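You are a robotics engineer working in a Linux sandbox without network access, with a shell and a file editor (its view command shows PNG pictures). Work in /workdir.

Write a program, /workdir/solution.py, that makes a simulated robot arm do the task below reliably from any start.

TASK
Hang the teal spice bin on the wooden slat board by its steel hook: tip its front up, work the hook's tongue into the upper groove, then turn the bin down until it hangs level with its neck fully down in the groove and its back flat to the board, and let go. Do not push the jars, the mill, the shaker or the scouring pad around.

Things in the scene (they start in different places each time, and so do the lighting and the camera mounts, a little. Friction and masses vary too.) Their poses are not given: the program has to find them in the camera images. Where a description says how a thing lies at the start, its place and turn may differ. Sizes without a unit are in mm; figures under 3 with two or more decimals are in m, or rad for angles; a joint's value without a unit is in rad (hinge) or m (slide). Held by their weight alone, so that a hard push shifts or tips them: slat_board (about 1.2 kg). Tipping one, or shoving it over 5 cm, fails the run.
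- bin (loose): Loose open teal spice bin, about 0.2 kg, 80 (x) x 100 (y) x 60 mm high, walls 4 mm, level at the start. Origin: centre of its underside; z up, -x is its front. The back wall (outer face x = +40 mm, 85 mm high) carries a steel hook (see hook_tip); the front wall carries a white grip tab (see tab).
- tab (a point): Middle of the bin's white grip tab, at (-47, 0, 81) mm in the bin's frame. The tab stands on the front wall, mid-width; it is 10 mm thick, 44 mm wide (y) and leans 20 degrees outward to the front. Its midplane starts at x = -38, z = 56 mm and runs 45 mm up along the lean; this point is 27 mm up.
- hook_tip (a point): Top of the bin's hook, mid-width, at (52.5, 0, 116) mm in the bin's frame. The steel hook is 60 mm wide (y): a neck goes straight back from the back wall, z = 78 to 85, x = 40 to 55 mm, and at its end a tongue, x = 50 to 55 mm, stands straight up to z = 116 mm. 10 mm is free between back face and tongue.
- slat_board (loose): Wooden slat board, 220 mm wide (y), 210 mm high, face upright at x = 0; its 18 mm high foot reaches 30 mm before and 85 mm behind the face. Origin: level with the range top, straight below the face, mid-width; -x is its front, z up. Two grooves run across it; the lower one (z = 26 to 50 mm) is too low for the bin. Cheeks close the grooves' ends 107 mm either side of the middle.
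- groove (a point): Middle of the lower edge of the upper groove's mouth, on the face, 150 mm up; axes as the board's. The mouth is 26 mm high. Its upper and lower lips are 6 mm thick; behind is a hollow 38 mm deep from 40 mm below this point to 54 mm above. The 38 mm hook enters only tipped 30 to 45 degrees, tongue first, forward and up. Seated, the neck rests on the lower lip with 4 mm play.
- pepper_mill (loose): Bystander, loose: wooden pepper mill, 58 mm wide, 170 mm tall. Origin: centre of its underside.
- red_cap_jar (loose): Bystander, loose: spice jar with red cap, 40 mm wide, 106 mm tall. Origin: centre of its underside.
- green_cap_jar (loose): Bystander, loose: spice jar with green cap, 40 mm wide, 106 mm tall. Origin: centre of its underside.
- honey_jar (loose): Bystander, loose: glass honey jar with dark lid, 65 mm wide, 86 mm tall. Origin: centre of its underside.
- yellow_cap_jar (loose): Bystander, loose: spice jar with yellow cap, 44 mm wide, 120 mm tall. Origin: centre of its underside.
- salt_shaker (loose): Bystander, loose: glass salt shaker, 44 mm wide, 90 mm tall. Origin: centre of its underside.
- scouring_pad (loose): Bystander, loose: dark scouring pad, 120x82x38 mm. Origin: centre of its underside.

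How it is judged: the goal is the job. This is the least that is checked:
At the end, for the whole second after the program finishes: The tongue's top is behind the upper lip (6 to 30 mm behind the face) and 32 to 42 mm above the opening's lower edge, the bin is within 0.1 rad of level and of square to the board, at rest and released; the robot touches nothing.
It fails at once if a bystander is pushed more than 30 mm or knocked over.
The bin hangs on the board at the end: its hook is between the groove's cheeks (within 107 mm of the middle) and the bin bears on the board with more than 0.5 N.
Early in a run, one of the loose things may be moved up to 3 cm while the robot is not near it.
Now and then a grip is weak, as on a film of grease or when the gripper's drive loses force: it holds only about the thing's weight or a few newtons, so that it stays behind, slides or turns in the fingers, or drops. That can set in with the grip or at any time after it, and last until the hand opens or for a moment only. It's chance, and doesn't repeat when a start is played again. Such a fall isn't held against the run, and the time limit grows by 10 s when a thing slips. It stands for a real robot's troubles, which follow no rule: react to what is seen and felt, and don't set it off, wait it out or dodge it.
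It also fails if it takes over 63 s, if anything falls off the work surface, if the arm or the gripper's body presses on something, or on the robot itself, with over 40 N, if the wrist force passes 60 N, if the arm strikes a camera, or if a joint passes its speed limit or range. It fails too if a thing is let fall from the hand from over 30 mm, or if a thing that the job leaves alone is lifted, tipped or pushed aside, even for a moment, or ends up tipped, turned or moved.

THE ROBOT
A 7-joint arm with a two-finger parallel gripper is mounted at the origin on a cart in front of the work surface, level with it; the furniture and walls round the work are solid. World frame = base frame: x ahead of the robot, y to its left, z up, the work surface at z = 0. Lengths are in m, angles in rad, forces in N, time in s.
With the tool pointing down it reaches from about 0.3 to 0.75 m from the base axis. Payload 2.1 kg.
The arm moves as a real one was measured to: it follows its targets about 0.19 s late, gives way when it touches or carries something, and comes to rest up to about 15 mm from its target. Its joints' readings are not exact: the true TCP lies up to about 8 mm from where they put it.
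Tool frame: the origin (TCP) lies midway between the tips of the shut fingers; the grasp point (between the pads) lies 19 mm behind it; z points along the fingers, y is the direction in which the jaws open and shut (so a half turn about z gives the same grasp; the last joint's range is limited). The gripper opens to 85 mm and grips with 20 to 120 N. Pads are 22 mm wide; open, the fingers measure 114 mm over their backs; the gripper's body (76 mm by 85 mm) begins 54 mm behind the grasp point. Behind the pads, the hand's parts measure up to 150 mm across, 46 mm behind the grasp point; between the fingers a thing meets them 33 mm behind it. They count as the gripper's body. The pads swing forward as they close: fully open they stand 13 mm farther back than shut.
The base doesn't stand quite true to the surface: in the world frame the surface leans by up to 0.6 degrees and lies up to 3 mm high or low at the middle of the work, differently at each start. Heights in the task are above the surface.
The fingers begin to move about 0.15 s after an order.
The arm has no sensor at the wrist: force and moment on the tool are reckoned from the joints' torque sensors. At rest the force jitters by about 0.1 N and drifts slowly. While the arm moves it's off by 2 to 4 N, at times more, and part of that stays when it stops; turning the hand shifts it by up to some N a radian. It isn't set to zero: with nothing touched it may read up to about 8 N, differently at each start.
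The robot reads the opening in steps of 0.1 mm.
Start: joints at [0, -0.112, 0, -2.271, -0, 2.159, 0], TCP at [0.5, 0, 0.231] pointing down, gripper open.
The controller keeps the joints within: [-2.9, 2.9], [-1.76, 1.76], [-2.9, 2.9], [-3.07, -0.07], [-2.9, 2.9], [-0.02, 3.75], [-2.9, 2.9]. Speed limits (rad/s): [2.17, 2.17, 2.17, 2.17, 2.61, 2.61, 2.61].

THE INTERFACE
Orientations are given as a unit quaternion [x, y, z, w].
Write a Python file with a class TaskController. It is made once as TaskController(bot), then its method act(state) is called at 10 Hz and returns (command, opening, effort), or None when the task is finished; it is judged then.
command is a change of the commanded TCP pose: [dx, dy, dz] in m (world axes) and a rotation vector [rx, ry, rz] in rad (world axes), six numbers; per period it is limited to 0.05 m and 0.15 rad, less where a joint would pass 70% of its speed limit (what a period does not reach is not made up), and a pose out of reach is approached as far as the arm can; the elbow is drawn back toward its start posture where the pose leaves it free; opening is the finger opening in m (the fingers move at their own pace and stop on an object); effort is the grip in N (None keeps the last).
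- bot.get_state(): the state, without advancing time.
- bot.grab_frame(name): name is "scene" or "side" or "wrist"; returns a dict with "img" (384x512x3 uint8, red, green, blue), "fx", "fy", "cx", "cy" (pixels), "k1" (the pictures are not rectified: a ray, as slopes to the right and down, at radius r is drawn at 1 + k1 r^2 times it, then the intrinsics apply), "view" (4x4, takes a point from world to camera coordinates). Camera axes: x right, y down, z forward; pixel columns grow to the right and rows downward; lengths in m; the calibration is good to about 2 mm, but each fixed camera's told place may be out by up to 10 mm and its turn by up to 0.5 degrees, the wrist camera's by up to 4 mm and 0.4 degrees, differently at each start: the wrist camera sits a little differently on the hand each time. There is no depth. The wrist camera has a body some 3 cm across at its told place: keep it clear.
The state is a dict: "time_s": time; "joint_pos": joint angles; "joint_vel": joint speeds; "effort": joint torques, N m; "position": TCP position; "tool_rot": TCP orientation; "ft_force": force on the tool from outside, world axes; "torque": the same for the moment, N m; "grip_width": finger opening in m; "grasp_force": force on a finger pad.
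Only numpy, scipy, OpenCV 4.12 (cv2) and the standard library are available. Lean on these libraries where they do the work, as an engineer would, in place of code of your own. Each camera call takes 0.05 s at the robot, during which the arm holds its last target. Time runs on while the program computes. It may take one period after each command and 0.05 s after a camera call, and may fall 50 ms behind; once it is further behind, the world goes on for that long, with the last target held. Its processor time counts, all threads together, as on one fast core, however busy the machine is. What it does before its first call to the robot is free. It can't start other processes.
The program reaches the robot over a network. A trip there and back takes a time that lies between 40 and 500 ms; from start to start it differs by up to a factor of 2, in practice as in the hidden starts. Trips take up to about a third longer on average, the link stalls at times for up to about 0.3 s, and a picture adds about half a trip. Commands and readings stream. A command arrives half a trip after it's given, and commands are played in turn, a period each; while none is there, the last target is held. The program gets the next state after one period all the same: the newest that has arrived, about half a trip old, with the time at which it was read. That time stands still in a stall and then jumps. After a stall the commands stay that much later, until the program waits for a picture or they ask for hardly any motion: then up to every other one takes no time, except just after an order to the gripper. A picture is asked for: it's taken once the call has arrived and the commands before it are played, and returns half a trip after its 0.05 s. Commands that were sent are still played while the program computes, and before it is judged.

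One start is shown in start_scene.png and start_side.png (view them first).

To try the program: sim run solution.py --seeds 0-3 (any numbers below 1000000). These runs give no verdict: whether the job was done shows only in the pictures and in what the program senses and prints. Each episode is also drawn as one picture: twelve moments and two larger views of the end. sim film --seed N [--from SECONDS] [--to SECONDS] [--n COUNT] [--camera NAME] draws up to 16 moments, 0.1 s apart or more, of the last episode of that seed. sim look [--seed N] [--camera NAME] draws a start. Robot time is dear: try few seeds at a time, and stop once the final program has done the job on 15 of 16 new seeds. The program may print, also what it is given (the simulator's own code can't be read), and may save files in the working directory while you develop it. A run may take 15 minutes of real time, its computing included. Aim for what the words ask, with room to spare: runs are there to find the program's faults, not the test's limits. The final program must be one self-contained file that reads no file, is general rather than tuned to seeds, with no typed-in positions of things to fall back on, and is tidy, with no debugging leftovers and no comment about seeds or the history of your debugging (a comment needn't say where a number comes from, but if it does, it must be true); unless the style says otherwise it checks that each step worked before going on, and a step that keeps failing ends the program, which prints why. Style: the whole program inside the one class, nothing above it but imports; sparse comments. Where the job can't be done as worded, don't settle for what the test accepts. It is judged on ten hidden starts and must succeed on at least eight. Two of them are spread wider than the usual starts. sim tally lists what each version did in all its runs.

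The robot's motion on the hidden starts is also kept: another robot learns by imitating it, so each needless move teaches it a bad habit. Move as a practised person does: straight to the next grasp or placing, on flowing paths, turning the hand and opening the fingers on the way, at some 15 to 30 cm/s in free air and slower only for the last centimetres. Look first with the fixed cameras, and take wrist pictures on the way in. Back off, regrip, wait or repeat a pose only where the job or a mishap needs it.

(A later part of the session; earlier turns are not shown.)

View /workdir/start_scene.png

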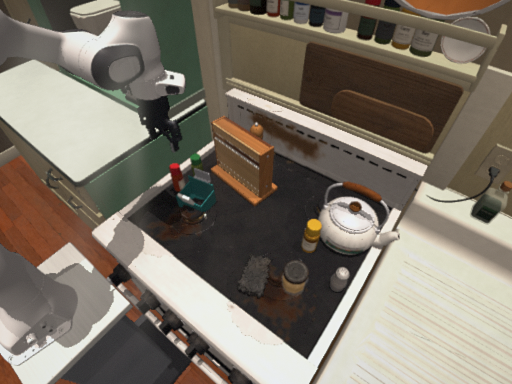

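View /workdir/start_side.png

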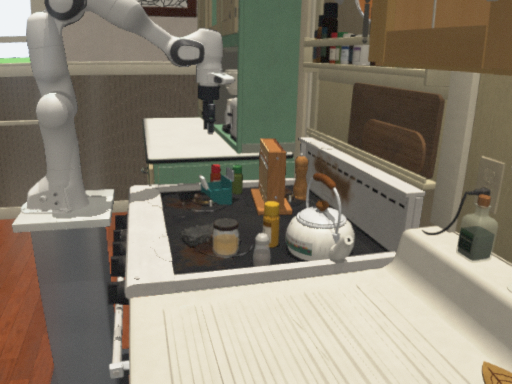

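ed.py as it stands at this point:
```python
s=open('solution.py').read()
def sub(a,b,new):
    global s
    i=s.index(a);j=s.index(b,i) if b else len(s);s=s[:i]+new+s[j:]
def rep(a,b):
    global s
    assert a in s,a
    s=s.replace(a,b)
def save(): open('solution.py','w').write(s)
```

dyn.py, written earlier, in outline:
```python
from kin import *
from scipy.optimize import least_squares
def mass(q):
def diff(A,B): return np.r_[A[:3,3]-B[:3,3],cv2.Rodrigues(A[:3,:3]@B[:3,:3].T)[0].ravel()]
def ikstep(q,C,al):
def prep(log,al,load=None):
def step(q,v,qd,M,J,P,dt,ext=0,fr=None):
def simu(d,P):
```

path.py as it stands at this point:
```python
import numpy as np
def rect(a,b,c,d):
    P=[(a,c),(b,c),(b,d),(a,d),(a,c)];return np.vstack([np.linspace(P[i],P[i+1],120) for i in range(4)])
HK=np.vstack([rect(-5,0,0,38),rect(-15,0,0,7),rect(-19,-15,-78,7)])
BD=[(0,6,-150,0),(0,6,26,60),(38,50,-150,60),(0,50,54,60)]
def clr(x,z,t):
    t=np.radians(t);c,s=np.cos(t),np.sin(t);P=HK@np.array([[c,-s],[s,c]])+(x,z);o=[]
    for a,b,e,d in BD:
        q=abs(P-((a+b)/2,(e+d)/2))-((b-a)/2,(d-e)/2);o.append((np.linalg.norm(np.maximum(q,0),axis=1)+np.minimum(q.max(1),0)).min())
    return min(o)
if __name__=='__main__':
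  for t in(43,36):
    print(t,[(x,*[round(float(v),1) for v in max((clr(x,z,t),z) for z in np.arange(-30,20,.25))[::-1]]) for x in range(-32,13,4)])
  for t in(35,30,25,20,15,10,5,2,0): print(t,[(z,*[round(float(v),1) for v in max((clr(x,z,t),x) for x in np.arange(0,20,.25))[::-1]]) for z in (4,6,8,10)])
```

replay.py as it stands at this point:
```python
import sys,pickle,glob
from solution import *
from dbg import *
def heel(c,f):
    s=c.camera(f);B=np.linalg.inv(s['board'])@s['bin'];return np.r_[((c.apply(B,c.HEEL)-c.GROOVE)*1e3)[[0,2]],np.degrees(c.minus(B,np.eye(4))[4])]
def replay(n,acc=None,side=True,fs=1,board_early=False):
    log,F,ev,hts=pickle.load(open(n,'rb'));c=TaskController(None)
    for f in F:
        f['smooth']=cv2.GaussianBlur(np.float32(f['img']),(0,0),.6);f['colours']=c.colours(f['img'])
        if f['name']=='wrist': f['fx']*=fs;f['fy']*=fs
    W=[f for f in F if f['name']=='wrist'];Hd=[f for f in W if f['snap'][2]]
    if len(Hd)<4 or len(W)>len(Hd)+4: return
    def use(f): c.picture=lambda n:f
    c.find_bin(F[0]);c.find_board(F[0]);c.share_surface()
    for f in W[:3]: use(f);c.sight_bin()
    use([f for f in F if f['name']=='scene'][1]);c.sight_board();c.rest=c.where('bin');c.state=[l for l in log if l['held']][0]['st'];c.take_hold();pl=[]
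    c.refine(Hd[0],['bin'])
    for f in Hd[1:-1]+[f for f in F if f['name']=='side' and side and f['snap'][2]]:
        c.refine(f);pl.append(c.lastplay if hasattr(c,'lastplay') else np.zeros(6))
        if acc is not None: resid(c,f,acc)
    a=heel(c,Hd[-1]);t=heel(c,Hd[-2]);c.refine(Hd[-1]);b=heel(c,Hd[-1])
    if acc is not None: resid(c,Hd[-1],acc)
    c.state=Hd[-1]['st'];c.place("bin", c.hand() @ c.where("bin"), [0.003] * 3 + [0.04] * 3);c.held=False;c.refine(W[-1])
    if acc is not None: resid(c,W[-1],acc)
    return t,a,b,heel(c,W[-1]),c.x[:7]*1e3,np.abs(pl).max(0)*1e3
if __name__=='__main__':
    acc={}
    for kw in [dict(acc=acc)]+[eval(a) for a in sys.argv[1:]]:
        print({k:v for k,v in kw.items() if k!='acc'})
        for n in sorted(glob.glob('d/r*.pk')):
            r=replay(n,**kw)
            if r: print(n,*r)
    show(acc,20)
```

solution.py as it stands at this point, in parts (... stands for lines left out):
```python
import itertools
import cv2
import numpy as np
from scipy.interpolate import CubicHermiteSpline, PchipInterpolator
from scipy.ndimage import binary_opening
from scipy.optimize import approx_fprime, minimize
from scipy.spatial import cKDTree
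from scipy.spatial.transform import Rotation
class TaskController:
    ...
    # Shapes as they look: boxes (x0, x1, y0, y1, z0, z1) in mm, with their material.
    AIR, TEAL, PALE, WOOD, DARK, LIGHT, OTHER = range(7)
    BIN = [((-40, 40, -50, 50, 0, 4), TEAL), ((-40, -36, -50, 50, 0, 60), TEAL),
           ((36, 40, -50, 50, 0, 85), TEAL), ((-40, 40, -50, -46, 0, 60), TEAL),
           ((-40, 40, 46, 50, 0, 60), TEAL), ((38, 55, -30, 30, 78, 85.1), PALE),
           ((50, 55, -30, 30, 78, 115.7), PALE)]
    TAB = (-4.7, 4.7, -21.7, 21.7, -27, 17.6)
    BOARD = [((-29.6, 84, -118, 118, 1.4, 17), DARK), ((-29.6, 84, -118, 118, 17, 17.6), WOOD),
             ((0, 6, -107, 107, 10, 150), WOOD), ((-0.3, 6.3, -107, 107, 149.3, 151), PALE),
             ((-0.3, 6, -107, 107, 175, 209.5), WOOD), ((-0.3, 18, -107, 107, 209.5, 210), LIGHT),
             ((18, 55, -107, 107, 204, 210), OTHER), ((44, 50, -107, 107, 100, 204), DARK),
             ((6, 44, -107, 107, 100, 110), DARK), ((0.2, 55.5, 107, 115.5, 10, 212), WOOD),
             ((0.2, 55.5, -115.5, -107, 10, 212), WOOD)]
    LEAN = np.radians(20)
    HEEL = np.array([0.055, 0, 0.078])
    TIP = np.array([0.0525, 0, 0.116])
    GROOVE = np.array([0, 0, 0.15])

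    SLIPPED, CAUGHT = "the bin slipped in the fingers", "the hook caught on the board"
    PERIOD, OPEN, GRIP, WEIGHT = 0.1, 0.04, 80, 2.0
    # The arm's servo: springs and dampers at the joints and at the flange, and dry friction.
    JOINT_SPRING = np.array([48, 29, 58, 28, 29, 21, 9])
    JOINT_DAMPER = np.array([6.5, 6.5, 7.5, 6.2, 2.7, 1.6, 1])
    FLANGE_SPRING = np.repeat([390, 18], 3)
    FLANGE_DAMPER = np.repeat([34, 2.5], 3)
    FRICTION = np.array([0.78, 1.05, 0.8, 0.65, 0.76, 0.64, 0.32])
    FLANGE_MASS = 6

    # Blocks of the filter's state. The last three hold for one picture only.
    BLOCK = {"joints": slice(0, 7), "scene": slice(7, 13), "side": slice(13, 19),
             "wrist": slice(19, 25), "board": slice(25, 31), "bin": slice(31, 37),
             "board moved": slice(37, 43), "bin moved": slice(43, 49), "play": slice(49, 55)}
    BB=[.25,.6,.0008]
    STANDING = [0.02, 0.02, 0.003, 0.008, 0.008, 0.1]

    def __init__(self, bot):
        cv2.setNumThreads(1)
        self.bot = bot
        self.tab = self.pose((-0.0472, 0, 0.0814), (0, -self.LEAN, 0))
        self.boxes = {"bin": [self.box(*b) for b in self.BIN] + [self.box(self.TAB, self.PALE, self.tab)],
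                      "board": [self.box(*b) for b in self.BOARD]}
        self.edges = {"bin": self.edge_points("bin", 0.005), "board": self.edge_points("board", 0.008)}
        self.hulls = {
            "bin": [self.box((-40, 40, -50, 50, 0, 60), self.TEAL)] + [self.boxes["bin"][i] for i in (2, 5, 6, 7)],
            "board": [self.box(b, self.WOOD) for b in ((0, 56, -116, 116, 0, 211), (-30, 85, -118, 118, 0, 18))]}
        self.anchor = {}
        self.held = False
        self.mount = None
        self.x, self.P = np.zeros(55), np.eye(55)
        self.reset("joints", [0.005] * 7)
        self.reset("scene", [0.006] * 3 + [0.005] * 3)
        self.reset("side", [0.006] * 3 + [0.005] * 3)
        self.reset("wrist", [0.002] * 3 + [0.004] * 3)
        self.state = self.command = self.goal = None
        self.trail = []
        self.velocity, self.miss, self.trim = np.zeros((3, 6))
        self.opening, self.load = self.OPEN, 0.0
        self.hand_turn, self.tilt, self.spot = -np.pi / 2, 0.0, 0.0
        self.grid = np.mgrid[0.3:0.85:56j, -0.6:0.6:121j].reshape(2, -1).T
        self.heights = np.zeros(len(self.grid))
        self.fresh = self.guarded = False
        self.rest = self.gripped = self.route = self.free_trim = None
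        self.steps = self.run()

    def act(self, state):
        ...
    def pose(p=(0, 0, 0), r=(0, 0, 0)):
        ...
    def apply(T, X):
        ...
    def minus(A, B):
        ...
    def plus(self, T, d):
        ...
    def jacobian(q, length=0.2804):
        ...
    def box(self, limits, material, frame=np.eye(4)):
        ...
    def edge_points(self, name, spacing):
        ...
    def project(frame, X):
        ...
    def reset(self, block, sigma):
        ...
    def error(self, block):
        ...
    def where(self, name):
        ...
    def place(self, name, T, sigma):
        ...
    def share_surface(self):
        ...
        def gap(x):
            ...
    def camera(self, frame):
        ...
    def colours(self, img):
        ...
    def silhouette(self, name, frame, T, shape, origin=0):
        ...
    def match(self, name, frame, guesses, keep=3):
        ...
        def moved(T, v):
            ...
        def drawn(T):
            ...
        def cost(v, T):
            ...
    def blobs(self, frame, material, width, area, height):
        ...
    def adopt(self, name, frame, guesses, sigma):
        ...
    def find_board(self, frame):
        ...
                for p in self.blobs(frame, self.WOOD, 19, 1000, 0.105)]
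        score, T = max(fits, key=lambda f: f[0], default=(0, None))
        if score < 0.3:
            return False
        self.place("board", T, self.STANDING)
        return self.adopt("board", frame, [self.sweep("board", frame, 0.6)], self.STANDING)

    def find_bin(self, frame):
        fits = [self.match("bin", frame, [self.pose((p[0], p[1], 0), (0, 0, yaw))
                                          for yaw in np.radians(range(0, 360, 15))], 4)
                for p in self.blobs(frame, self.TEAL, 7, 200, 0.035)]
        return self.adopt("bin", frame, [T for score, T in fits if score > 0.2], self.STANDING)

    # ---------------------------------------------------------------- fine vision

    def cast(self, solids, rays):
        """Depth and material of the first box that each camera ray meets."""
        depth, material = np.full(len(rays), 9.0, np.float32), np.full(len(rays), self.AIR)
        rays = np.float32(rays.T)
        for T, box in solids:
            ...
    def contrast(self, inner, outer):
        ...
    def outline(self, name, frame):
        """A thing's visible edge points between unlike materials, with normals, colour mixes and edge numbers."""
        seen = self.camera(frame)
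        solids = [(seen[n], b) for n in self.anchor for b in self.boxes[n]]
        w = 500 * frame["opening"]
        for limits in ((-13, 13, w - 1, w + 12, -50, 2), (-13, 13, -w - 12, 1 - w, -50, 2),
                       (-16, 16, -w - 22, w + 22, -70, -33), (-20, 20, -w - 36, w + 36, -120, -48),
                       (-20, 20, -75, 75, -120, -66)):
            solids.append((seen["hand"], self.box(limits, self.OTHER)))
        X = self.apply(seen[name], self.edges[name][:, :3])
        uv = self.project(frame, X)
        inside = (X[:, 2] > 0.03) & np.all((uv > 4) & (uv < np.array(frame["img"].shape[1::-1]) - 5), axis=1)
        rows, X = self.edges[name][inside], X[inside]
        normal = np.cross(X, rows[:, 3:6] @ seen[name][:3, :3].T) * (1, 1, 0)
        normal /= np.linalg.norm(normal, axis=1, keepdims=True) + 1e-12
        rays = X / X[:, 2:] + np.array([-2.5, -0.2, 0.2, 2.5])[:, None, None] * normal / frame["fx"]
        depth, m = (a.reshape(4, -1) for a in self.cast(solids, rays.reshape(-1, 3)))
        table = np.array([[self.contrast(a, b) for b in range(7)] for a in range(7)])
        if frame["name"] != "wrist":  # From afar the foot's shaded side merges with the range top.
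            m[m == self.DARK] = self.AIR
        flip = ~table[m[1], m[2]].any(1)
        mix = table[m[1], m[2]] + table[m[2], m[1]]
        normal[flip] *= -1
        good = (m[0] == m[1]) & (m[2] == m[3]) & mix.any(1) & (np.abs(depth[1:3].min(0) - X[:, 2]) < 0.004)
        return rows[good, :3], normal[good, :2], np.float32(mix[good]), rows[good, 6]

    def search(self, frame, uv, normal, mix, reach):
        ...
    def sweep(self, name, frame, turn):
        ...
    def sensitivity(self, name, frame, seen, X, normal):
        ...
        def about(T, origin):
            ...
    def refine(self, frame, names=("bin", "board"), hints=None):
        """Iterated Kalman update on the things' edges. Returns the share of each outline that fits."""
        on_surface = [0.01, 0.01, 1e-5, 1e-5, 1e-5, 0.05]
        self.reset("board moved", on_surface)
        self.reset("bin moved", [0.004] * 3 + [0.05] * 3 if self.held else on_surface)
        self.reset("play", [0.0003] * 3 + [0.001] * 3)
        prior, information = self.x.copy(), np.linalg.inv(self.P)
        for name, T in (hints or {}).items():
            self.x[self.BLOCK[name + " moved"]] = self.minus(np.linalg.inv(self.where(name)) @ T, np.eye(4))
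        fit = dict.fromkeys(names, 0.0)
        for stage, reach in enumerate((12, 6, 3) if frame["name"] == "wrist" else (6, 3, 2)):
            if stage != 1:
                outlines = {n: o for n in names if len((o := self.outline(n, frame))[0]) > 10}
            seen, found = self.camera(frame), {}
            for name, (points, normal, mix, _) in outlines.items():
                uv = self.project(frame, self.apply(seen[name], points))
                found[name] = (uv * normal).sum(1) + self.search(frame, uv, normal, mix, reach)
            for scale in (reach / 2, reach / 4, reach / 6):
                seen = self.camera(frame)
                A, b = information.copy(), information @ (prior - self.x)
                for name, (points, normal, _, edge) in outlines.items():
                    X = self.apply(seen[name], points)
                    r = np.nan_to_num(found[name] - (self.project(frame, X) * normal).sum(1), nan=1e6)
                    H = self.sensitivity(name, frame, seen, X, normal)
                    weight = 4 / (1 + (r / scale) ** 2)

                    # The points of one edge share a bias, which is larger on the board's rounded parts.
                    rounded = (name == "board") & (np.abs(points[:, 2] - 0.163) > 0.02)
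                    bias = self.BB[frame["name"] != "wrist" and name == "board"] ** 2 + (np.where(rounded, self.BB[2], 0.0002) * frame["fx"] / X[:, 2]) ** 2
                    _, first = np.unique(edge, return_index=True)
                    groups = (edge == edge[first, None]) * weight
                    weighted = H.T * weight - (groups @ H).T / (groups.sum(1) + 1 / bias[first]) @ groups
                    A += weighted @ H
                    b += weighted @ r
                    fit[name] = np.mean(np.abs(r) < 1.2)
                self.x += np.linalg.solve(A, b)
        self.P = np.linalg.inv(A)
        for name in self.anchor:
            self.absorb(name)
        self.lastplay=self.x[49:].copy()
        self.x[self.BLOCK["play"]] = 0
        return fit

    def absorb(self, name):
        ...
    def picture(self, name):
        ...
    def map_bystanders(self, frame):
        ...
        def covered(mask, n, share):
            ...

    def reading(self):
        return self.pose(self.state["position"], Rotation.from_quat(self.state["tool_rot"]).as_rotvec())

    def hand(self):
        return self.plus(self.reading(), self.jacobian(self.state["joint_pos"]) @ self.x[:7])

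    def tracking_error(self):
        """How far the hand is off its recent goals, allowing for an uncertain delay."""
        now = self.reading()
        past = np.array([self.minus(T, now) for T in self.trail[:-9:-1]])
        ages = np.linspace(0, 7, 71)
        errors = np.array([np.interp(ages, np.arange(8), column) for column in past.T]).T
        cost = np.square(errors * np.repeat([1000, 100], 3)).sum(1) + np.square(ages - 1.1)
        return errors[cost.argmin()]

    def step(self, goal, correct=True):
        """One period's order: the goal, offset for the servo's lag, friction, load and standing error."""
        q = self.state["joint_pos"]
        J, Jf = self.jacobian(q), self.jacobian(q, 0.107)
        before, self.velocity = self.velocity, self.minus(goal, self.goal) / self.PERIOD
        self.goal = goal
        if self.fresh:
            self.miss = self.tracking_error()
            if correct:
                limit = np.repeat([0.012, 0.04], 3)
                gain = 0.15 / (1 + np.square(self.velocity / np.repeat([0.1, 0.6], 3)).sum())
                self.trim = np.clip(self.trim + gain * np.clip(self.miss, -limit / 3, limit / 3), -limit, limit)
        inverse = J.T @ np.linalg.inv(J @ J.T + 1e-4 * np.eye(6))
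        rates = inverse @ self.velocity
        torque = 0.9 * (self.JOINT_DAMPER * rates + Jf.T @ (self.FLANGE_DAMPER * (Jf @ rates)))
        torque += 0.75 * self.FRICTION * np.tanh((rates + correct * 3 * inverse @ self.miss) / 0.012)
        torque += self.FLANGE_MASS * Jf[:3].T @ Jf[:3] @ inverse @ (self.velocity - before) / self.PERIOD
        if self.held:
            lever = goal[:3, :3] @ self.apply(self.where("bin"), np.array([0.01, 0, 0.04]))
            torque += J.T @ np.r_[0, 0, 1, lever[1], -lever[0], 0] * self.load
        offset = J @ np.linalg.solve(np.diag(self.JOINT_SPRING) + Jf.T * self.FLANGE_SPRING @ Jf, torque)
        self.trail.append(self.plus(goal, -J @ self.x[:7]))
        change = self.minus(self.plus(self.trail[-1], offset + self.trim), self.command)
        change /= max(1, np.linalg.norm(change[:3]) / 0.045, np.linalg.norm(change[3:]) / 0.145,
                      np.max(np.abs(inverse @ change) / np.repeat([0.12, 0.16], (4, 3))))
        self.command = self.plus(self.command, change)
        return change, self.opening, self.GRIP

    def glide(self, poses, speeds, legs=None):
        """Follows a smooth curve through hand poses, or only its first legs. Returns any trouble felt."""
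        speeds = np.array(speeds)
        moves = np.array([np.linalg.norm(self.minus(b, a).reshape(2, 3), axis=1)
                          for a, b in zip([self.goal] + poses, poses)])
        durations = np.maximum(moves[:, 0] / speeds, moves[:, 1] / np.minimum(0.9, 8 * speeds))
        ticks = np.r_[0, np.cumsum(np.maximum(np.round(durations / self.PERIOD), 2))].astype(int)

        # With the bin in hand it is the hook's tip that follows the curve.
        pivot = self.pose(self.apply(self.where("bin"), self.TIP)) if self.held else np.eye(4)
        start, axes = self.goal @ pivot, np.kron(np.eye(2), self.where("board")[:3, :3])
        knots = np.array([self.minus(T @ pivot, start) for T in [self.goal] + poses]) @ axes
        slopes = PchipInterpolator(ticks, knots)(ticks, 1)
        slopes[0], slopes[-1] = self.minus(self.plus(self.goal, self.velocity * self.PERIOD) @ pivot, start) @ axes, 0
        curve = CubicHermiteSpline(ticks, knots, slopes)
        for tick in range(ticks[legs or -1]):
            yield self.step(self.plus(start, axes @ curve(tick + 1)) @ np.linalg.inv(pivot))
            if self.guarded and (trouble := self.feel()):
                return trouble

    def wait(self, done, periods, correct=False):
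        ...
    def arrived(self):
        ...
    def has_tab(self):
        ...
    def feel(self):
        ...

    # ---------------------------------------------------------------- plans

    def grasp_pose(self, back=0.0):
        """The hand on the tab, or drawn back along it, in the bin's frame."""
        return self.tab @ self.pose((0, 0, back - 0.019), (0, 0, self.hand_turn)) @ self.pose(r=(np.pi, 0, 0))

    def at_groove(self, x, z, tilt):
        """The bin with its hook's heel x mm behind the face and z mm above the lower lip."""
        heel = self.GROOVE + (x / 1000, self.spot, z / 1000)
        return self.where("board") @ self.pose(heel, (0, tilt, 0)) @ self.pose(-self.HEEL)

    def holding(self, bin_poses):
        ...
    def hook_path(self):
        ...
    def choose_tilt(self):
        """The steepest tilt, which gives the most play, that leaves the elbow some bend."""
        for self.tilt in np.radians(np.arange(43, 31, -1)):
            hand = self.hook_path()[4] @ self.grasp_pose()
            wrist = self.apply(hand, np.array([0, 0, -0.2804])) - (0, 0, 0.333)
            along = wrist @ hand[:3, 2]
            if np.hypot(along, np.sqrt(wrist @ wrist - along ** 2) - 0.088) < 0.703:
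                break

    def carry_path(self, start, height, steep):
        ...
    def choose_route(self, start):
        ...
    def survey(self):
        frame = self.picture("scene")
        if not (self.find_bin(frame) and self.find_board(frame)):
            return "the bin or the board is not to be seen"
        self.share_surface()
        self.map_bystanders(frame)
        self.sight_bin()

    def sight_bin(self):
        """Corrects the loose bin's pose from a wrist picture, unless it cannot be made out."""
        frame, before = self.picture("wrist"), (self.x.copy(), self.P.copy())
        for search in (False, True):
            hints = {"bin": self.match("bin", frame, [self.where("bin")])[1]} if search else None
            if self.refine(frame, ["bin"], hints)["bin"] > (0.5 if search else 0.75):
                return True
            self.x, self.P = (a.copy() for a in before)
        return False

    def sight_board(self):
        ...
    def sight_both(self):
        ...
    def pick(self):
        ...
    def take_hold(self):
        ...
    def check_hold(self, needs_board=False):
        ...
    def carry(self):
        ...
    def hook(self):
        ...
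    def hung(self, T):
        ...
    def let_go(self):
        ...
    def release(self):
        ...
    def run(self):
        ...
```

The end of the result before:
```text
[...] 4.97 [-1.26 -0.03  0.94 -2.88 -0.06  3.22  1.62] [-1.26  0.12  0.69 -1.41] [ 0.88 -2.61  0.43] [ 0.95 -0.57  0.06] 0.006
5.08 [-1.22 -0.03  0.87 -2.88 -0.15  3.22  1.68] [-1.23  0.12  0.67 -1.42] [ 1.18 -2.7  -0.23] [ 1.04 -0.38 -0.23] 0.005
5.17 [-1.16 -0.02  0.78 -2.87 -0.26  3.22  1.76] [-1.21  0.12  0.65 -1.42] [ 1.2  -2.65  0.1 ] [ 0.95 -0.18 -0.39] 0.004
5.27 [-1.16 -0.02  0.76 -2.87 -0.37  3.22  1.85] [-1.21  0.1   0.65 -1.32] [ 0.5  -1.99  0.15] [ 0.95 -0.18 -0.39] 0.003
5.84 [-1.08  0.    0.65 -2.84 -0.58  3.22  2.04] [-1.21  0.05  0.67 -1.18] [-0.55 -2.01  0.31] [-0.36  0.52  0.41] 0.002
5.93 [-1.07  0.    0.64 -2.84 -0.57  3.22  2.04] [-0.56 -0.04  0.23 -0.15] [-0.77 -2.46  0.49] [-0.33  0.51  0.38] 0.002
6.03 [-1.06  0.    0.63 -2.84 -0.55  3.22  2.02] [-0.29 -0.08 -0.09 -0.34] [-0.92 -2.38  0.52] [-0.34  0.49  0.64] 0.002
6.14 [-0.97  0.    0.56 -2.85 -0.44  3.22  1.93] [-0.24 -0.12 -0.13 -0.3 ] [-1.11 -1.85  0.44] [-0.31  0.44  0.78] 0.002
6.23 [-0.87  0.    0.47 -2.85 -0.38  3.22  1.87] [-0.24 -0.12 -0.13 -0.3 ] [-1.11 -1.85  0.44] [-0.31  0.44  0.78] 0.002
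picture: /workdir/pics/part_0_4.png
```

```bash
cd /workdir; python3 - <<'E'
from ed import *
rep("((-29.6, 84, -118, 118, 1.4, 17), DARK), ((-29.6, 84, -118, 118, 17, 17.6), WOOD)","((-29.8, 84, -118.5, 118.5, 4, 15.4), DARK), ((-29.8, 84, -118.5, 118.5, 15.4, 15.4001), WOOD)")
rep("15.4, 15.4001","15.4, 15.5")
rep("175, 209.5), WOOD), ((-0.3, 18, -107, 107, 209.5, 210)","175, 208.4), WOOD), ((-0.3, 18, -107, 107, 208.4, 210)")
rep("self.BB[frame[\"name\"] != \"wrist\" and name == \"board\"] ** 2 + (np.where(rounded, self.BB[2], 0.0002) * frame[\"fx\"] / X[:, 2]) ** 2","(np.where(rounded, 0.0008, 0.0002) * frame[\"fx\"] / X[:, 2]) ** 2\n                    bias += 0.36 if name == \"board\" and frame[\"name\"] != \"wrist\" else 0.06")
rep("    BB=[.25,.6,.0008]\n","");rep("        self.lastplay=self.x[49:].copy()\n","")
rep("solids = [(seen[n], b) for n in self.anchor for b in self.boxes[n]]","""solids = [(seen[n], dict(b, material=self.OTHER) if (name, n) == ("board", "bin") else b)
                  for n in self.anchor for b in self.boxes[n]]""")
rep("    FRICTION = np.array([0.78, 1.05, 0.8, 0.65, 0.76, 0.64, 0.32])\n","    FRICTION = np.array([0.83, 0.97, 0.93, 0.72, 0.78, 0.7, 0.35])\n    BIAS = np.array([0.35, 0.97, 0.2, -0.61, -0.34, -0.26, 0.14])\n")
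rep("and dry friction.","dry friction and its bias.")
rep("Jf.T * self.FLANGE_SPRING @ Jf, torque)","Jf.T * self.FLANGE_SPRING @ Jf, torque - self.BIAS)")
rep("0.75 * self.FRICTION","0.8 * self.FRICTION")
rep("1e-4 * np.eye(6)","3e-4 * np.eye(6)")
rep("        self.goal = goal\n","        self.goal, self.onward = goal, self.velocity\n")
rep("self.velocity, self.miss, self.trim = np.zeros((3, 6))","self.velocity, self.onward, self.miss, self.trim = np.zeros((4, 6))")
rep("self.hand_turn, self.tilt, self.spot = -np.pi / 2, 0.0, 0.0","self.hand_turn, self.hand_roll, self.tilt, self.spot = -np.pi / 2, 0.0, 0.0, 0.0")
rep("self.trail.append(self.plus(goal, -J @ self.x[:7]))","self.trail.append(self.eased(self.plus(goal, -J @ self.x[:7]), -2.99))")
rep("self.minus(self.plus(self.trail[-1], offset + self.trim), self.command)","self.minus(self.eased(self.plus(self.trail[-1], offset + self.trim), -3.02), self.command)")
rep("    def tracking_error(",'''    def posture(self, T):
        """The joints with the whole arm in one upright plane, and that plane's normal."""
        radius = np.hypot(*T[:2, 3])
        lean = np.arctan2(T[:2, 2] @ T[:2, 3] / radius, -T[2, 2])
        wrist = complex(T[2, 3] - 0.333, radius) + (0.2804 - 0.088j) * np.exp(-1j * lean)
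        upper, fore, span = 0.3266, 0.3928, min(abs(wrist), 0.719)
        shoulder = np.angle(wrist) - np.arccos((upper ** 2 + span ** 2 - fore ** 2) / (2 * upper * span)) - 0.2554
        elbow = np.arccos((upper ** 2 + fore ** 2 - span ** 2) / (2 * upper * fore)) - 3.6086
        return np.array([0, shoulder, 0, elbow, 0, shoulder - elbow + lean, 0]), np.cross((0, 0, 1), T[:3, 3]) / radius

    def side_room(self, T):
        """How far the tool may lean out of the arm's plane: not at all near the shoulder singularity."""
        J = self.jacobian(self.posture(T)[0])
        ease = np.linalg.inv(J @ J.T + 1e-9 * np.eye(6))[3, 3] ** -0.5
        return max(ease - 0.07, 0) * max(0.8, 40 * (ease - 0.2))

    def eased(self, T, elbow):
        """The pose, turned about the TCP as needed to keep off the elbow's stop and the singularity."""
        for _ in range(4):
            q, normal = self.posture(T)
            T = self.plus(T, np.r_[0, 0, 0, normal * max(elbow - q[3], 0)])
        side, room = np.arcsin(T[:3, 2] @ normal), self.side_room(T)
        axis = np.cross(normal, T[:3, 2]) / np.cos(side)
        return self.plus(T, np.r_[0, 0, 0, axis * (side - np.clip(side, -room, room))])

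    def tracking_error(''')
rep("self.plus(self.goal, self.velocity * self.PERIOD) @ pivot","self.plus(self.goal, self.onward * self.PERIOD) @ pivot")
sub("        for tick in range(ticks[legs or -1]):","    def wait",'''
        def along(tick):
            return self.plus(start, axes @ curve(tick)) @ np.linalg.inv(pivot)

        for tick in range(1, ticks[legs or -1] + 1):
            yield self.step(along(tick))
            if self.guarded and (trouble := self.feel()):
                return trouble
        self.onward = self.minus(along(tick + 0.01), self.goal) / (0.01 * self.PERIOD)

''')
sub("        return self.tab @ self.pose((0, 0, back - 0.019)","    def at_groove",'''        return (self.tab @ self.pose(r=(self.hand_roll, 0, 0))
                @ self.pose((0, 0, back - 0.019), (0, 0, self.hand_turn)) @ self.pose(r=(np.pi, 0, 0)))

    def choose_grasp(self):
        """Picks the half turn that the last joint can make, and a roll on the tab's flats that suits the arm."""
        T = self.where("bin")
        normal = self.posture(T)[1]
        turned = np.arctan2(T[:3, 0] @ normal, T[:3, 1] @ normal)
        self.hand_turn = -np.pi / 2 if -1.15 < turned or turned < -2.1 else np.pi / 2
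        excess = {}
        for self.hand_roll in np.radians(np.arange(-20, 21, 2)):
            hand = T @ self.grasp_pose()
            room = min(self.side_room(self.pose((0, 0, z)) @ hand) for z in (0, 0.03, 0.06, 0.1))
            side = abs(hand[:3, 2] @ self.posture(hand)[1])
            excess[self.hand_roll] = max(side - 0.8 * room, 0) + 0.1 * abs(self.hand_roll)
        self.hand_roll = min(excess, key=excess.get)

''')
sub("            hand = self.hook_path()[4]","                break",'''            if self.posture(self.hook_path()[4] @ self.grasp_pose())[0][3] < -0.9:
''')
sub("    def find_bin(","    # ---------------------------------------------------------------- fine",'''    def find_bin(self, frame, fallen=False):
        attitudes = [(0, 0, 0)] + fallen * [(0, 0.35, 0), (0, 0.7, 0), (0, 1.05, 0), (0, 1.4, 0),
                                            (0, -1.35, 0), (1.57, 0, 0), (-1.57, 0, 0)]
        corners = np.vstack([h["corners"] for h in self.hulls["bin"]])
        fits = []
        for p, attitude in itertools.product(self.blobs(frame, self.TEAL, 7, 200, 0.035), attitudes):
            T = self.pose(r=attitude) @ self.pose((0, 0, -0.035))
            T[2, 3] -= self.apply(T, corners)[:, 2].min()
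            guesses = [self.pose((p[0], p[1], 0), (0, 0, yaw)) @ T for yaw in np.radians(range(0, 360, 15))]
            fits.append(self.match("bin", frame, guesses, 4))
        guesses = [T for score, T in sorted(fits, key=lambda f: -f[0])[:4] if score > 0.2]
        return self.adopt("bin", frame, guesses, self.FALLEN if fallen else self.STANDING)

''')
rep("    STANDING = [0.02, 0.02, 0.003, 0.008, 0.008, 0.1]\n","    STANDING = [0.02, 0.02, 0.003, 0.008, 0.008, 0.1]\n    FALLEN = [0.006] * 3 + [0.1] * 3\n")
sub("    def sight_bin(",None,'''    def best_fit(self, frame, names, hints, good, least):
        """Refines from each hinted pose of the last-named thing until it fits well. Keeps the best, if any good."""
        before = kept = self.x, self.P
        best = dict.fromkeys(names, -1)
        for hint in hints:
            self.x, self.P = (a.copy() for a in before)
            fit = self.refine(frame, names, {names[-1]: hint()})
            if sum(fit.values()) > sum(best.values()):
                best, kept = fit, (self.x, self.P)
            if fit[names[-1]] > good:
                break
        self.x, self.P = kept if min(best.values()) >= least else before
        return best

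    def sight_bin(self, frame):
        """Corrects the bin's pose from a wrist picture, allowing that it was moved or slid down the fingers."""
        T = self.where("bin")
        if self.held:
            hints = [lambda slid=slid: self.pose((0, 0, slid)) @ T for slid in (0, 0.01, 0.02, 0.03)]
        else:
            hints = [lambda: T, lambda: self.match("bin", frame, [T])[1]]
        return self.best_fit(frame, ["bin"], hints, 0.72, 0.5)["bin"] >= 0.5

    def sight_both(self, frame):
        T = self.where("board")
        hints = [lambda x=x: T @ self.pose((x, 0, 0)) for x in (0, -0.008, 0.008)]
        return min(self.best_fit(frame, ["bin", "board"], hints, 0.75, 0.5).values()) >= 0.5

    def sight_board(self):
        """Checks from afar whether the board has been moved."""
        frame = self.picture("scene")
        self.refine(frame, ["board"], {"board": self.sweep("board", frame, 0.24)})
        return frame

    def pick(self):
        backs, speeds = [0.115, 0.06, 0.035, 0], [0.19, 0.13, 0.09, 0.05]
        for leg, legs in enumerate((1, 1, None)):
            self.choose_grasp()
            poses = [self.eased(self.where("bin") @ self.grasp_pose(back), -2.97) for back in backs[leg:]]
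            yield from self.glide(poses, speeds[leg:], legs)
            if legs and not self.sight_bin(self.picture("wrist")):
                return "the bin is not where it was seen"
        yield from self.wait(self.arrived, 6, correct=True)
        self.opening = 0
        yield self.step(self.goal)

        # While the fingers close, see whether anything has been moved and plan the way.
        self.map_bystanders(self.sight_board())
        self.rest = self.where("bin")
        self.choose_tilt()
        self.route = self.choose_route(self.rest)
        self.choose_tilt()
        yield from self.wait(lambda: not self.feel(), 8)
        frame = self.picture("wrist")
        if self.feel():
            return "the fingers have no hold on the tab"
        self.take_hold()
        self.sight_bin(frame)
        self.gripped = self.where("bin")

    def take_hold(self):
        """The pads fix the tab's plane; where the tab lies in that plane is known less well."""
        grasp, b = self.grasp_pose(), self.BLOCK["bin"]
        d = self.minus(np.linalg.inv(self.hand()) @ self.rest @ grasp, np.eye(4)) * (1, 0, 1, 0, 1, 0)
        self.place("bin", self.pose(d[:3], d[3:]) @ np.linalg.inv(grasp), [0.002, 0.0005, 0.002, 0.008, 0.02, 0.005])
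        R = grasp[:3, :3]
        A = np.block([[R, np.cross(grasp[:3, 3], R.T).T], [np.zeros((3, 3)), R]])
        self.P[b, b] = A @ self.P[b, b] @ A.T
        self.held = self.guarded = True

    def check_hold(self, board):
        frame = self.picture("wrist")
        both = board and self.sight_both(frame)
        if not (both or self.sight_bin(frame)):
            return self.SLIPPED
        slip = self.minus(self.where("bin") @ self.tab, self.gripped @ self.tab)
        if np.linalg.norm(slip[:3]) > 0.004 or np.linalg.norm(slip[3:]) > 0.06:
            return self.SLIPPED
        if board and not both:
            self.sight_board()
            if not self.sight_both(frame):
                return "the groove cannot be made out"

    def carry(self):
        self.load = self.WEIGHT
        speeds = [0.07, 0.17, 0.16, 0.075]
        for first, legs in ((0, 1), (1, 2), (3, 1)):
            poses = self.holding(self.carry_path(self.rest, *self.route))
            if trouble := (yield from self.glide(poses[first:], speeds[first:], legs)):
                return trouble
            if first == 3:
                yield from self.wait(self.arrived, 3, correct=True)
            if trouble := self.check_hold(board=first > 0):
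                return trouble

    def hook(self, first=1):
        self.free_trim = self.trim.copy()
        trouble = yield from self.glide(self.holding(self.hook_path()[first:]), self.HOOK_SPEEDS[first:])
        self.free_trim = None
        if trouble:
            return trouble

        # Hand the weight over to the lip, leaning the bin lightly on the board, until it is seen to sit.
        for press in (1.5, 3.0):
            seat = self.holding([self.at_groove(15 + press / 2, -press, 0)])[0]
            for left in range(5, 0, -1):
                self.load *= (left - 1) / left
                yield self.step(self.plus(self.goal, self.minus(seat, self.goal) / left), False)
            frame = self.picture("wrist")
            if not (self.sight_both(frame) or self.sight_bin(frame)):
                return self.SLIPPED
            if self.hung(self.hand() @ self.where("bin")):
                return None
        return self.CAUGHT

    def hung(self, T):
        T = np.linalg.inv(self.where("board")) @ T
        x, y, z = self.apply(T, self.TIP) - self.GROOVE
        level = np.linalg.norm(self.minus(T, np.eye(4))[3:]) < 0.08
        return level and 0.004 < x < 0.02 and abs(y) < 0.08 and 0.034 < z < 0.0405

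    def let_go(self):
        if self.held:
            self.place("bin", self.hand() @ self.where("bin"), [0.003] * 3 + [0.04] * 3)
        self.held = self.guarded = False
        self.opening, self.load = self.OPEN, 0.0
        yield from self.wait(lambda: self.state["grip_width"] > 0.02, 12)
        yield from self.glide([self.goal @ self.pose((0, 0, -0.075))], [0.1])
        yield self.step(self.goal, False)

    def seen_hanging(self):
        frame = self.picture("wrist")
        return (self.sight_both(frame) or self.sight_bin(frame)) and self.hung(self.where("bin"))

    def attempt(self):
        trouble = (yield from self.pick()) or (yield from self.carry()) or (yield from self.hook())
        if trouble:
            return trouble
        yield from self.let_go()
        return None if self.seen_hanging() else "the bin does not hang level in the groove"

    def run(self):
        self.command = self.goal = self.reading()
        self.trail = [self.goal] * 8
        trouble = self.survey() or (yield from self.attempt())
        print(trouble)
        if trouble:
            yield from self.let_go()
            yield from self.wait(lambda:False,5)
            self.picture("wrist");self.picture("side")
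            print(self.find_bin(self.picture("scene"),True))
''')
rep("    PERIOD, OPEN","    HOOK_SPEEDS = [0.03, 0.024, 0.024, 0.018, 0.018, 0.028, 0.04, 0.042, 0.036, 0.018]\n    PERIOD, OPEN")
save()
t=open('replay.py').read().replace("use(f);c.sight_bin()","c.sight_bin(f)").replace("c.refine(Hd[0],['bin'])","[c.refine(f,['bin']) for f in Hd[:-3]]").replace("Hd[1:-1]","Hd[-3:-1]").replace("c.rest=c.where('bin');","c.rest=c.where('bin');c.choose_grasp();");open('replay.py','w').write(t)
w=open('wrap.txt').read().replace("'tilt %.0f' % np.degrees(s.tilt)","'tilt %.0f roll %.0f' % (np.degrees(s.tilt),np.degrees(s.hand_roll))").replace("if s.held else '')","if s.held and s.gripped is not None else '')");open('wrap.txt','w').write(w)
E
OMP_NUM_THREADS=1 python3 replay.py
cat > t7.py <<'E'
from dyn import *
from path import clr
from solution import TaskController as C
import itertools,time
np.set_printoptions(precision=2)
Pf=np.load('P.npy')
def trial(a):
    r,az,dl,seed=a
    rg=np.random.default_rng(seed);P=Pf.copy();P[14:21]=C.FRICTION*rg.uniform(.85,1.15,7);P[21:28]=C.BIAS+rg.normal(0,.1,7);P[39]+=rg.uniform(-.02,.06)
    c=C(None);q=Q0.copy()[None];v=q*0;Cm=fk(Q0,L)[0];qs=[Q0];c.command=c.goal=Cm.copy();c.trail=[Cm.copy()]*8
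    c.place('board',c.pose((rg.uniform(.61,.74),rg.uniform(-.25,-.1),0),(0,0,rg.uniform(-.25,.25))),np.ones(6));S=c.pose((r*np.cos(az),r*np.sin(az),0),(0,0,dl));c.place('bin',S,np.ones(6));c.choose_grasp();c.choose_tilt();ph=[0]
    def run():
        yield from c.glide([c.eased(S@c.grasp_pose(b),-2.97) for b in(.115,.06,.035,0)],[.19,.13,.09,.05]);yield from c.wait(c.arrived,6,True)
        ph[0]=1;yield c.step(c.goal);ph[0]=2;c.held=True;c.load=2;c.place('bin',np.linalg.inv(c.grasp_pose()),np.ones(6))
        yield from c.glide(c.holding(c.carry_path(S,.1,0)),[.07,.17,.16,.075]);yield from c.wait(c.arrived,3,True)
        for i in range(2): c.trail.append(c.trail[-1]);yield np.zeros(6),0,0
        ph[0]=3
        yield from c.glide(c.holding(c.hook_path()[1:]),c.HOOK_SPEEDS[1:])
    c.steps=run();k=0;O=[];Q=[]
    while 1:
        T,J=fk(q[0],L);r=c.act(dict(time_s=k*.1,joint_pos=q[0],position=T[:3,3],tool_rot=Rot.from_matrix(T[:3,:3]).as_quat()));Q.append(q[0])
        if r is None:break
        if ph[0]==1: ge=np.linalg.norm(diff(T,S@c.grasp_pose()).reshape(2,3),axis=1)*[1e3,57]
        if ph[0]==3:
            B=np.linalg.inv(c.where('board'))@T@c.where('bin');h=(c.apply(B,c.HEEL)-c.GROOVE)*1e3;an=np.degrees(diff(B,np.eye(4))[3:]);O.append((an[1],clr(h[0],h[2],an[1]),abs(an[0])))
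        Cm=c.plus(Cm,r[0]);qs.append(ikstep(qs[-1],Cm,.05));M,Jf,g=mass(q[0]);dq=np.diff(qs,axis=0)
        lev=T[:3,:3]@c.apply(c.where('bin'),np.array([.01,0,.04]));ext=-J.T@np.r_[0,0,1,lev[1],-lev[0],0]*2*c.held
        for i in range(5): q,v,e=step(q,v,Q0+np.clip((k*.1+i*.02+.01-np.arange(k+1)*.1-P[39])/.1,0,1)@dq,M,Jf,P[None],.02,ext)
        k+=1
    O=np.array(O);Q=np.array(Q)
    return a[:3],'roll %3.0f tilt %.0f'%(c.hand_roll*57.3,c.tilt*57.3),'grasp',ge,'clr %.1f rollerr %.1f'%(O[O[:,0]>15,1].min(),O[:,2].max()),'q4',Q[:,3].min().round(2),Q[:,3].max().round(2),'|q3,5,7|',abs(Q).max(0)[[2,4,6]],'dq',abs(dq).max(0)[[0,2,3,4]]
from multiprocessing import Pool
for r in Pool(4).map(trial,[(*x,i) for i,x in enumerate(itertools.product((.42,.45,.475,.5,.525,.55,.6),(-.3,),(-.7,-.25,.55)))]):print(*r)
E
OMP_NUM_THREADS=1 python3 t7.py
```

```text
{}
d/r55703.pk [-38.2 -23.7  43.8] [14.6 -0.7 -0. ] [14.3 -0.7 -0. ] [12.3 -0.5 -2.5] [-0.3  1.4  0.1 -0.5  4.2 -7.4 -7.6] [0. 0. 0. 0. 0. 0.]
d/r56021.pk [-31.  -24.2  43.1] [16.8 -2.6 -1. ] [15.7 -2.1 -1.1] [14.7 -2.9 -2.2] [ -0.2   1.9  -3.7  -1.    1.4 -12.3   0.5] [0. 0. 0. 0. 0. 0.]
d/r56821.pk [-40.7 -23.6  43.4] [13.7 -1.8 -0.2] [13.  -0.9 -0.3] [13.1 -1.1 -2.6] [ 1.   3.  -1.1 -2.2  4.2 -7.7 -4. ] [0. 0. 0. 0. 0. 0.]
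d/r56902.pk [-36.4 -24.2  44.2] [15.1 -0.6  0.3] [14.3 -0.   0.1] [12.   0.4 -2.9] [ 1.  -0.8  0.3 -8.   7.  -3.4 -0.8] [0. 0. 0. 0. 0. 0.]
('bin', '* 21.7 *', 'wrist') 145 145 [-0.37, -0.1, 0.15]
('bin', '* 30.0 78.0', 'wrist') 32 32 [-0.25, -0.12, -0.09]
('bin', '* 50.0 0.0', 'wrist') 249 249 [-0.11, 0.08, 0.21]
('bin', '-40.0 * 0.0', 'wrist') 217 217 [-0.22, -0.11, -0.04]
('bin', '-57.6 * 96.3', 'wrist') 28 28 [-0.57, -0.41, -0.29]
('bin', '38.0 * 85.1', 'wrist') 164 164 [0.1, 0.23, 0.51]
('bin', '40.0 * 85.0', 'wrist') 55 55 [-0.43, -0.26, -0.17]
('bin', '40.0 50.0 *', 'wrist') 249 249 [-0.42, -0.2, 0.0]
('bin', '55.0 * 115.7', 'wrist') 61 61 [-0.18, -0.04, 0.03]
('bin', '55.0 30.0 *', 'wrist') 90 90 [0.02, 0.09, 0.19]
('board', '* 118.5 15.4', 'wrist') 70 70 [0.04, 0.33, 0.81]
('board', '* 118.5 15.5', 'wrist') 70 70 [0.02, 0.3, 0.8]
('board', '-0.3 * 149.3', 'wrist') 114 110 [-0.37, -0.25, -0.16]
('board', '-0.3 * 175.0', 'wrist') 87 87 [-0.17, 0.03, 0.2]
('board', '-0.3 * 208.4', 'wrist') 63 34 [-0.27, -0.23, -0.18]
('board', '-29.8 * 15.4', 'side') 27 16 [-1.84, 1.75, 3.41]
('board', '-29.8 * 15.4', 'wrist') 123 122 [-0.06, 0.29, 1.03]
('board', '-29.8 * 15.5', 'side') 27 16 [-1.63, 1.77, 3.47]
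('board', '-29.8 * 15.5', 'wrist') 123 122 [-0.01, 0.33, 1.08]
('board', '-29.8 * 4.0', 'wrist') 125 122 [-2.63, -0.94, -0.32]
('board', '0.2 115.5 *', 'wrist') 191 185 [-0.52, -0.3, -0.05]
('board', '44.0 107.0 *', 'wrist') 24 14 [-0.87, -0.6, -0.4]
('board', '55.5 -115.5 *', 'side') 21 21 [0.69, 0.9, 1.13]
('board', '6.3 * 151.0', 'wrist') 124 124 [0.07, 0.18, 0.48]
(0.42, -0.3, -0.7) roll  10 tilt 43 grasp [1.69 9.03] clr 3.6 rollerr 0.7 q4 -2.99 -1.53 |q3,5,7| [0.55 0.59 1.88] dq [0.1  0.11 0.11 0.1 ]
(0.42, -0.3, -0.25) roll  -2 tilt 43 grasp [1.03 7.9 ] clr 3.3 rollerr 0.5 q4 -2.99 -1.22 |q3,5,7| [0.2  0.26 1.53] dq [0.03 0.04 0.13 0.08]
(0.42, -0.3, 0.55) roll  12 tilt 43 grasp [3.92 0.4 ] clr 3.3 rollerr 0.3 q4 -2.7 -1.14 |q3,5,7| [0.39 0.73 1.3 ] dq [0.04 0.04 0.13 0.09]
(0.45, -0.3, -0.7) roll  10 tilt 37 grasp [2.28 1.45] clr 1.6 rollerr 0.8 q4 -2.98 -0.82 |q3,5,7| [0.37 0.62 1.93] dq [0.16 0.18 0.15 0.12]
(0.45, -0.3, -0.25) roll   0 tilt 43 grasp [2.7  1.12] clr 3.4 rollerr 0.5 q4 -2.99 -1.47 |q3,5,7| [0.17 0.39 1.42] dq [0.12 0.18 0.11 0.17]
(0.45, -0.3, 0.55) roll  12 tilt 40 grasp [1.94 0.27] clr 2.2 rollerr 0.5 q4 -2.6 -0.86 |q3,5,7| [0.37 0.74 1.28] dq [0.04 0.04 0.14 0.08]
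(0.475, -0.3, -0.7) roll  10 tilt 40 grasp [1.1  0.84] clr 2.6 rollerr 0.5 q4 -2.99 -0.83 |q3,5,7| [0.33 0.55 2.08] dq [0.19 0.25 0.15 0.32]
(0.475, -0.3, -0.25) roll   0 tilt 43 grasp [2.9  1.19] clr 3.4 rollerr 0.5 q4 -2.99 -1.33 |q3,5,7| [0.11 0.34 1.53] dq [0.1  0.13 0.12 0.19]
(0.475, -0.3, 0.55) roll  10 tilt 43 grasp [8.47 0.45] clr 2.8 rollerr 0.4 q4 -2.56 -1.14 |q3,5,7| [0.35 0.76 1.19] dq [0.04 0.04 0.12 0.09]
(0.5, -0.3, -0.7) roll  10 tilt 41 grasp [2.59 0.41] clr 2.6 rollerr 0.7 q4 -2.95 -0.78 |q3,5,7| [0.42 1.02 1.88] dq [0.24 0.28 0.16 0.56]
(0.5, -0.3, -0.25) roll   0 tilt 40 grasp [2.29 1.15] clr 2.4 rollerr 0.4 q4 -2.92 -0.79 |q3,5,7| [0.16 0.39 1.62] dq [0.1  0.11 0.15 0.13]
(0.5, -0.3, 0.55) roll   8 tilt 43 grasp [7.97 0.33] clr 3.3 rollerr 0.4 q4 -2.51 -0.93 |q3,5,7| [0.33 0.76 1.34] dq [0.06 0.04 0.14 0.09]
(0.525, -0.3, -0.7) roll   8 tilt 43 grasp [1.19 0.83] clr 3.0 rollerr 0.6 q4 -2.86 -1.19 |q3,5,7| [0.29 0.54 2.22] dq [0.16 0.18 0.16 0.16]
(0.525, -0.3, -0.25) roll   0 tilt 43 grasp [2.82 1.13] clr 3.3 rollerr 0.4 q4 -2.85 -1.34 |q3,5,7| [0.08 0.18 1.55] dq [0.04 0.04 0.12 0.1 ]
(0.525, -0.3, 0.55) roll   8 tilt 43 grasp [1.86 0.32] clr 3.1 rollerr 0.5 q4 -2.43 -1.07 |q3,5,7| [0.31 0.75 1.17] dq [0.03 0.04 0.13 0.09]
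(0.55, -0.3, -0.7) roll   8 tilt 41 grasp [0.52 0.56] clr 2.1 rollerr 0.5 q4 -2.79 -0.84 |q3,5,7| [0.24 0.35 2.18] dq [0.15 0.15 0.16 0.11]
(0.55, -0.3, -0.25) roll   0 tilt 41 grasp [2.79 0.6 ] clr 2.6 rollerr 0.3 q4 -2.77 -0.85 |q3,5,7| [0.07 0.16 1.55] dq [0.03 0.03 0.16 0.04]
(0.55, -0.3, 0.55) roll   4 tilt 43 grasp [2.68 0.67] clr 3.5 rollerr 0.4 q4 -2.65 -1.59 |q3,5,7| [0.29 0.76 1.28] dq [0.03 0.04 0.11 0.1 ]
(0.6, -0.3, -0.7) roll   6 tilt 43 grasp [1.65 0.22] clr 3.4 rollerr 0.3 q4 -2.64 -1.62 |q3,5,7| [0.18 0.53 2.36] dq [0.06 0.06 0.11 0.16]
(0.6, -0.3, -0.25) roll   0 tilt 43 grasp [1.21 0.23] clr 3.2 rollerr 0.3 q4 -2.61 -1.14 |q3,5,7| [0.05 0.24 1.47] dq [0.03 0.02 0.14 0.07]
(0.6, -0.3, 0.55) roll   0 tilt 43 grasp [0.94 0.22] clr 3.3 rollerr 0.3 q4 -2.48 -1.03 |q3,5,7| [0.25 0.73 1.76] dq [0.04 0.03 0.15 0.13]
```

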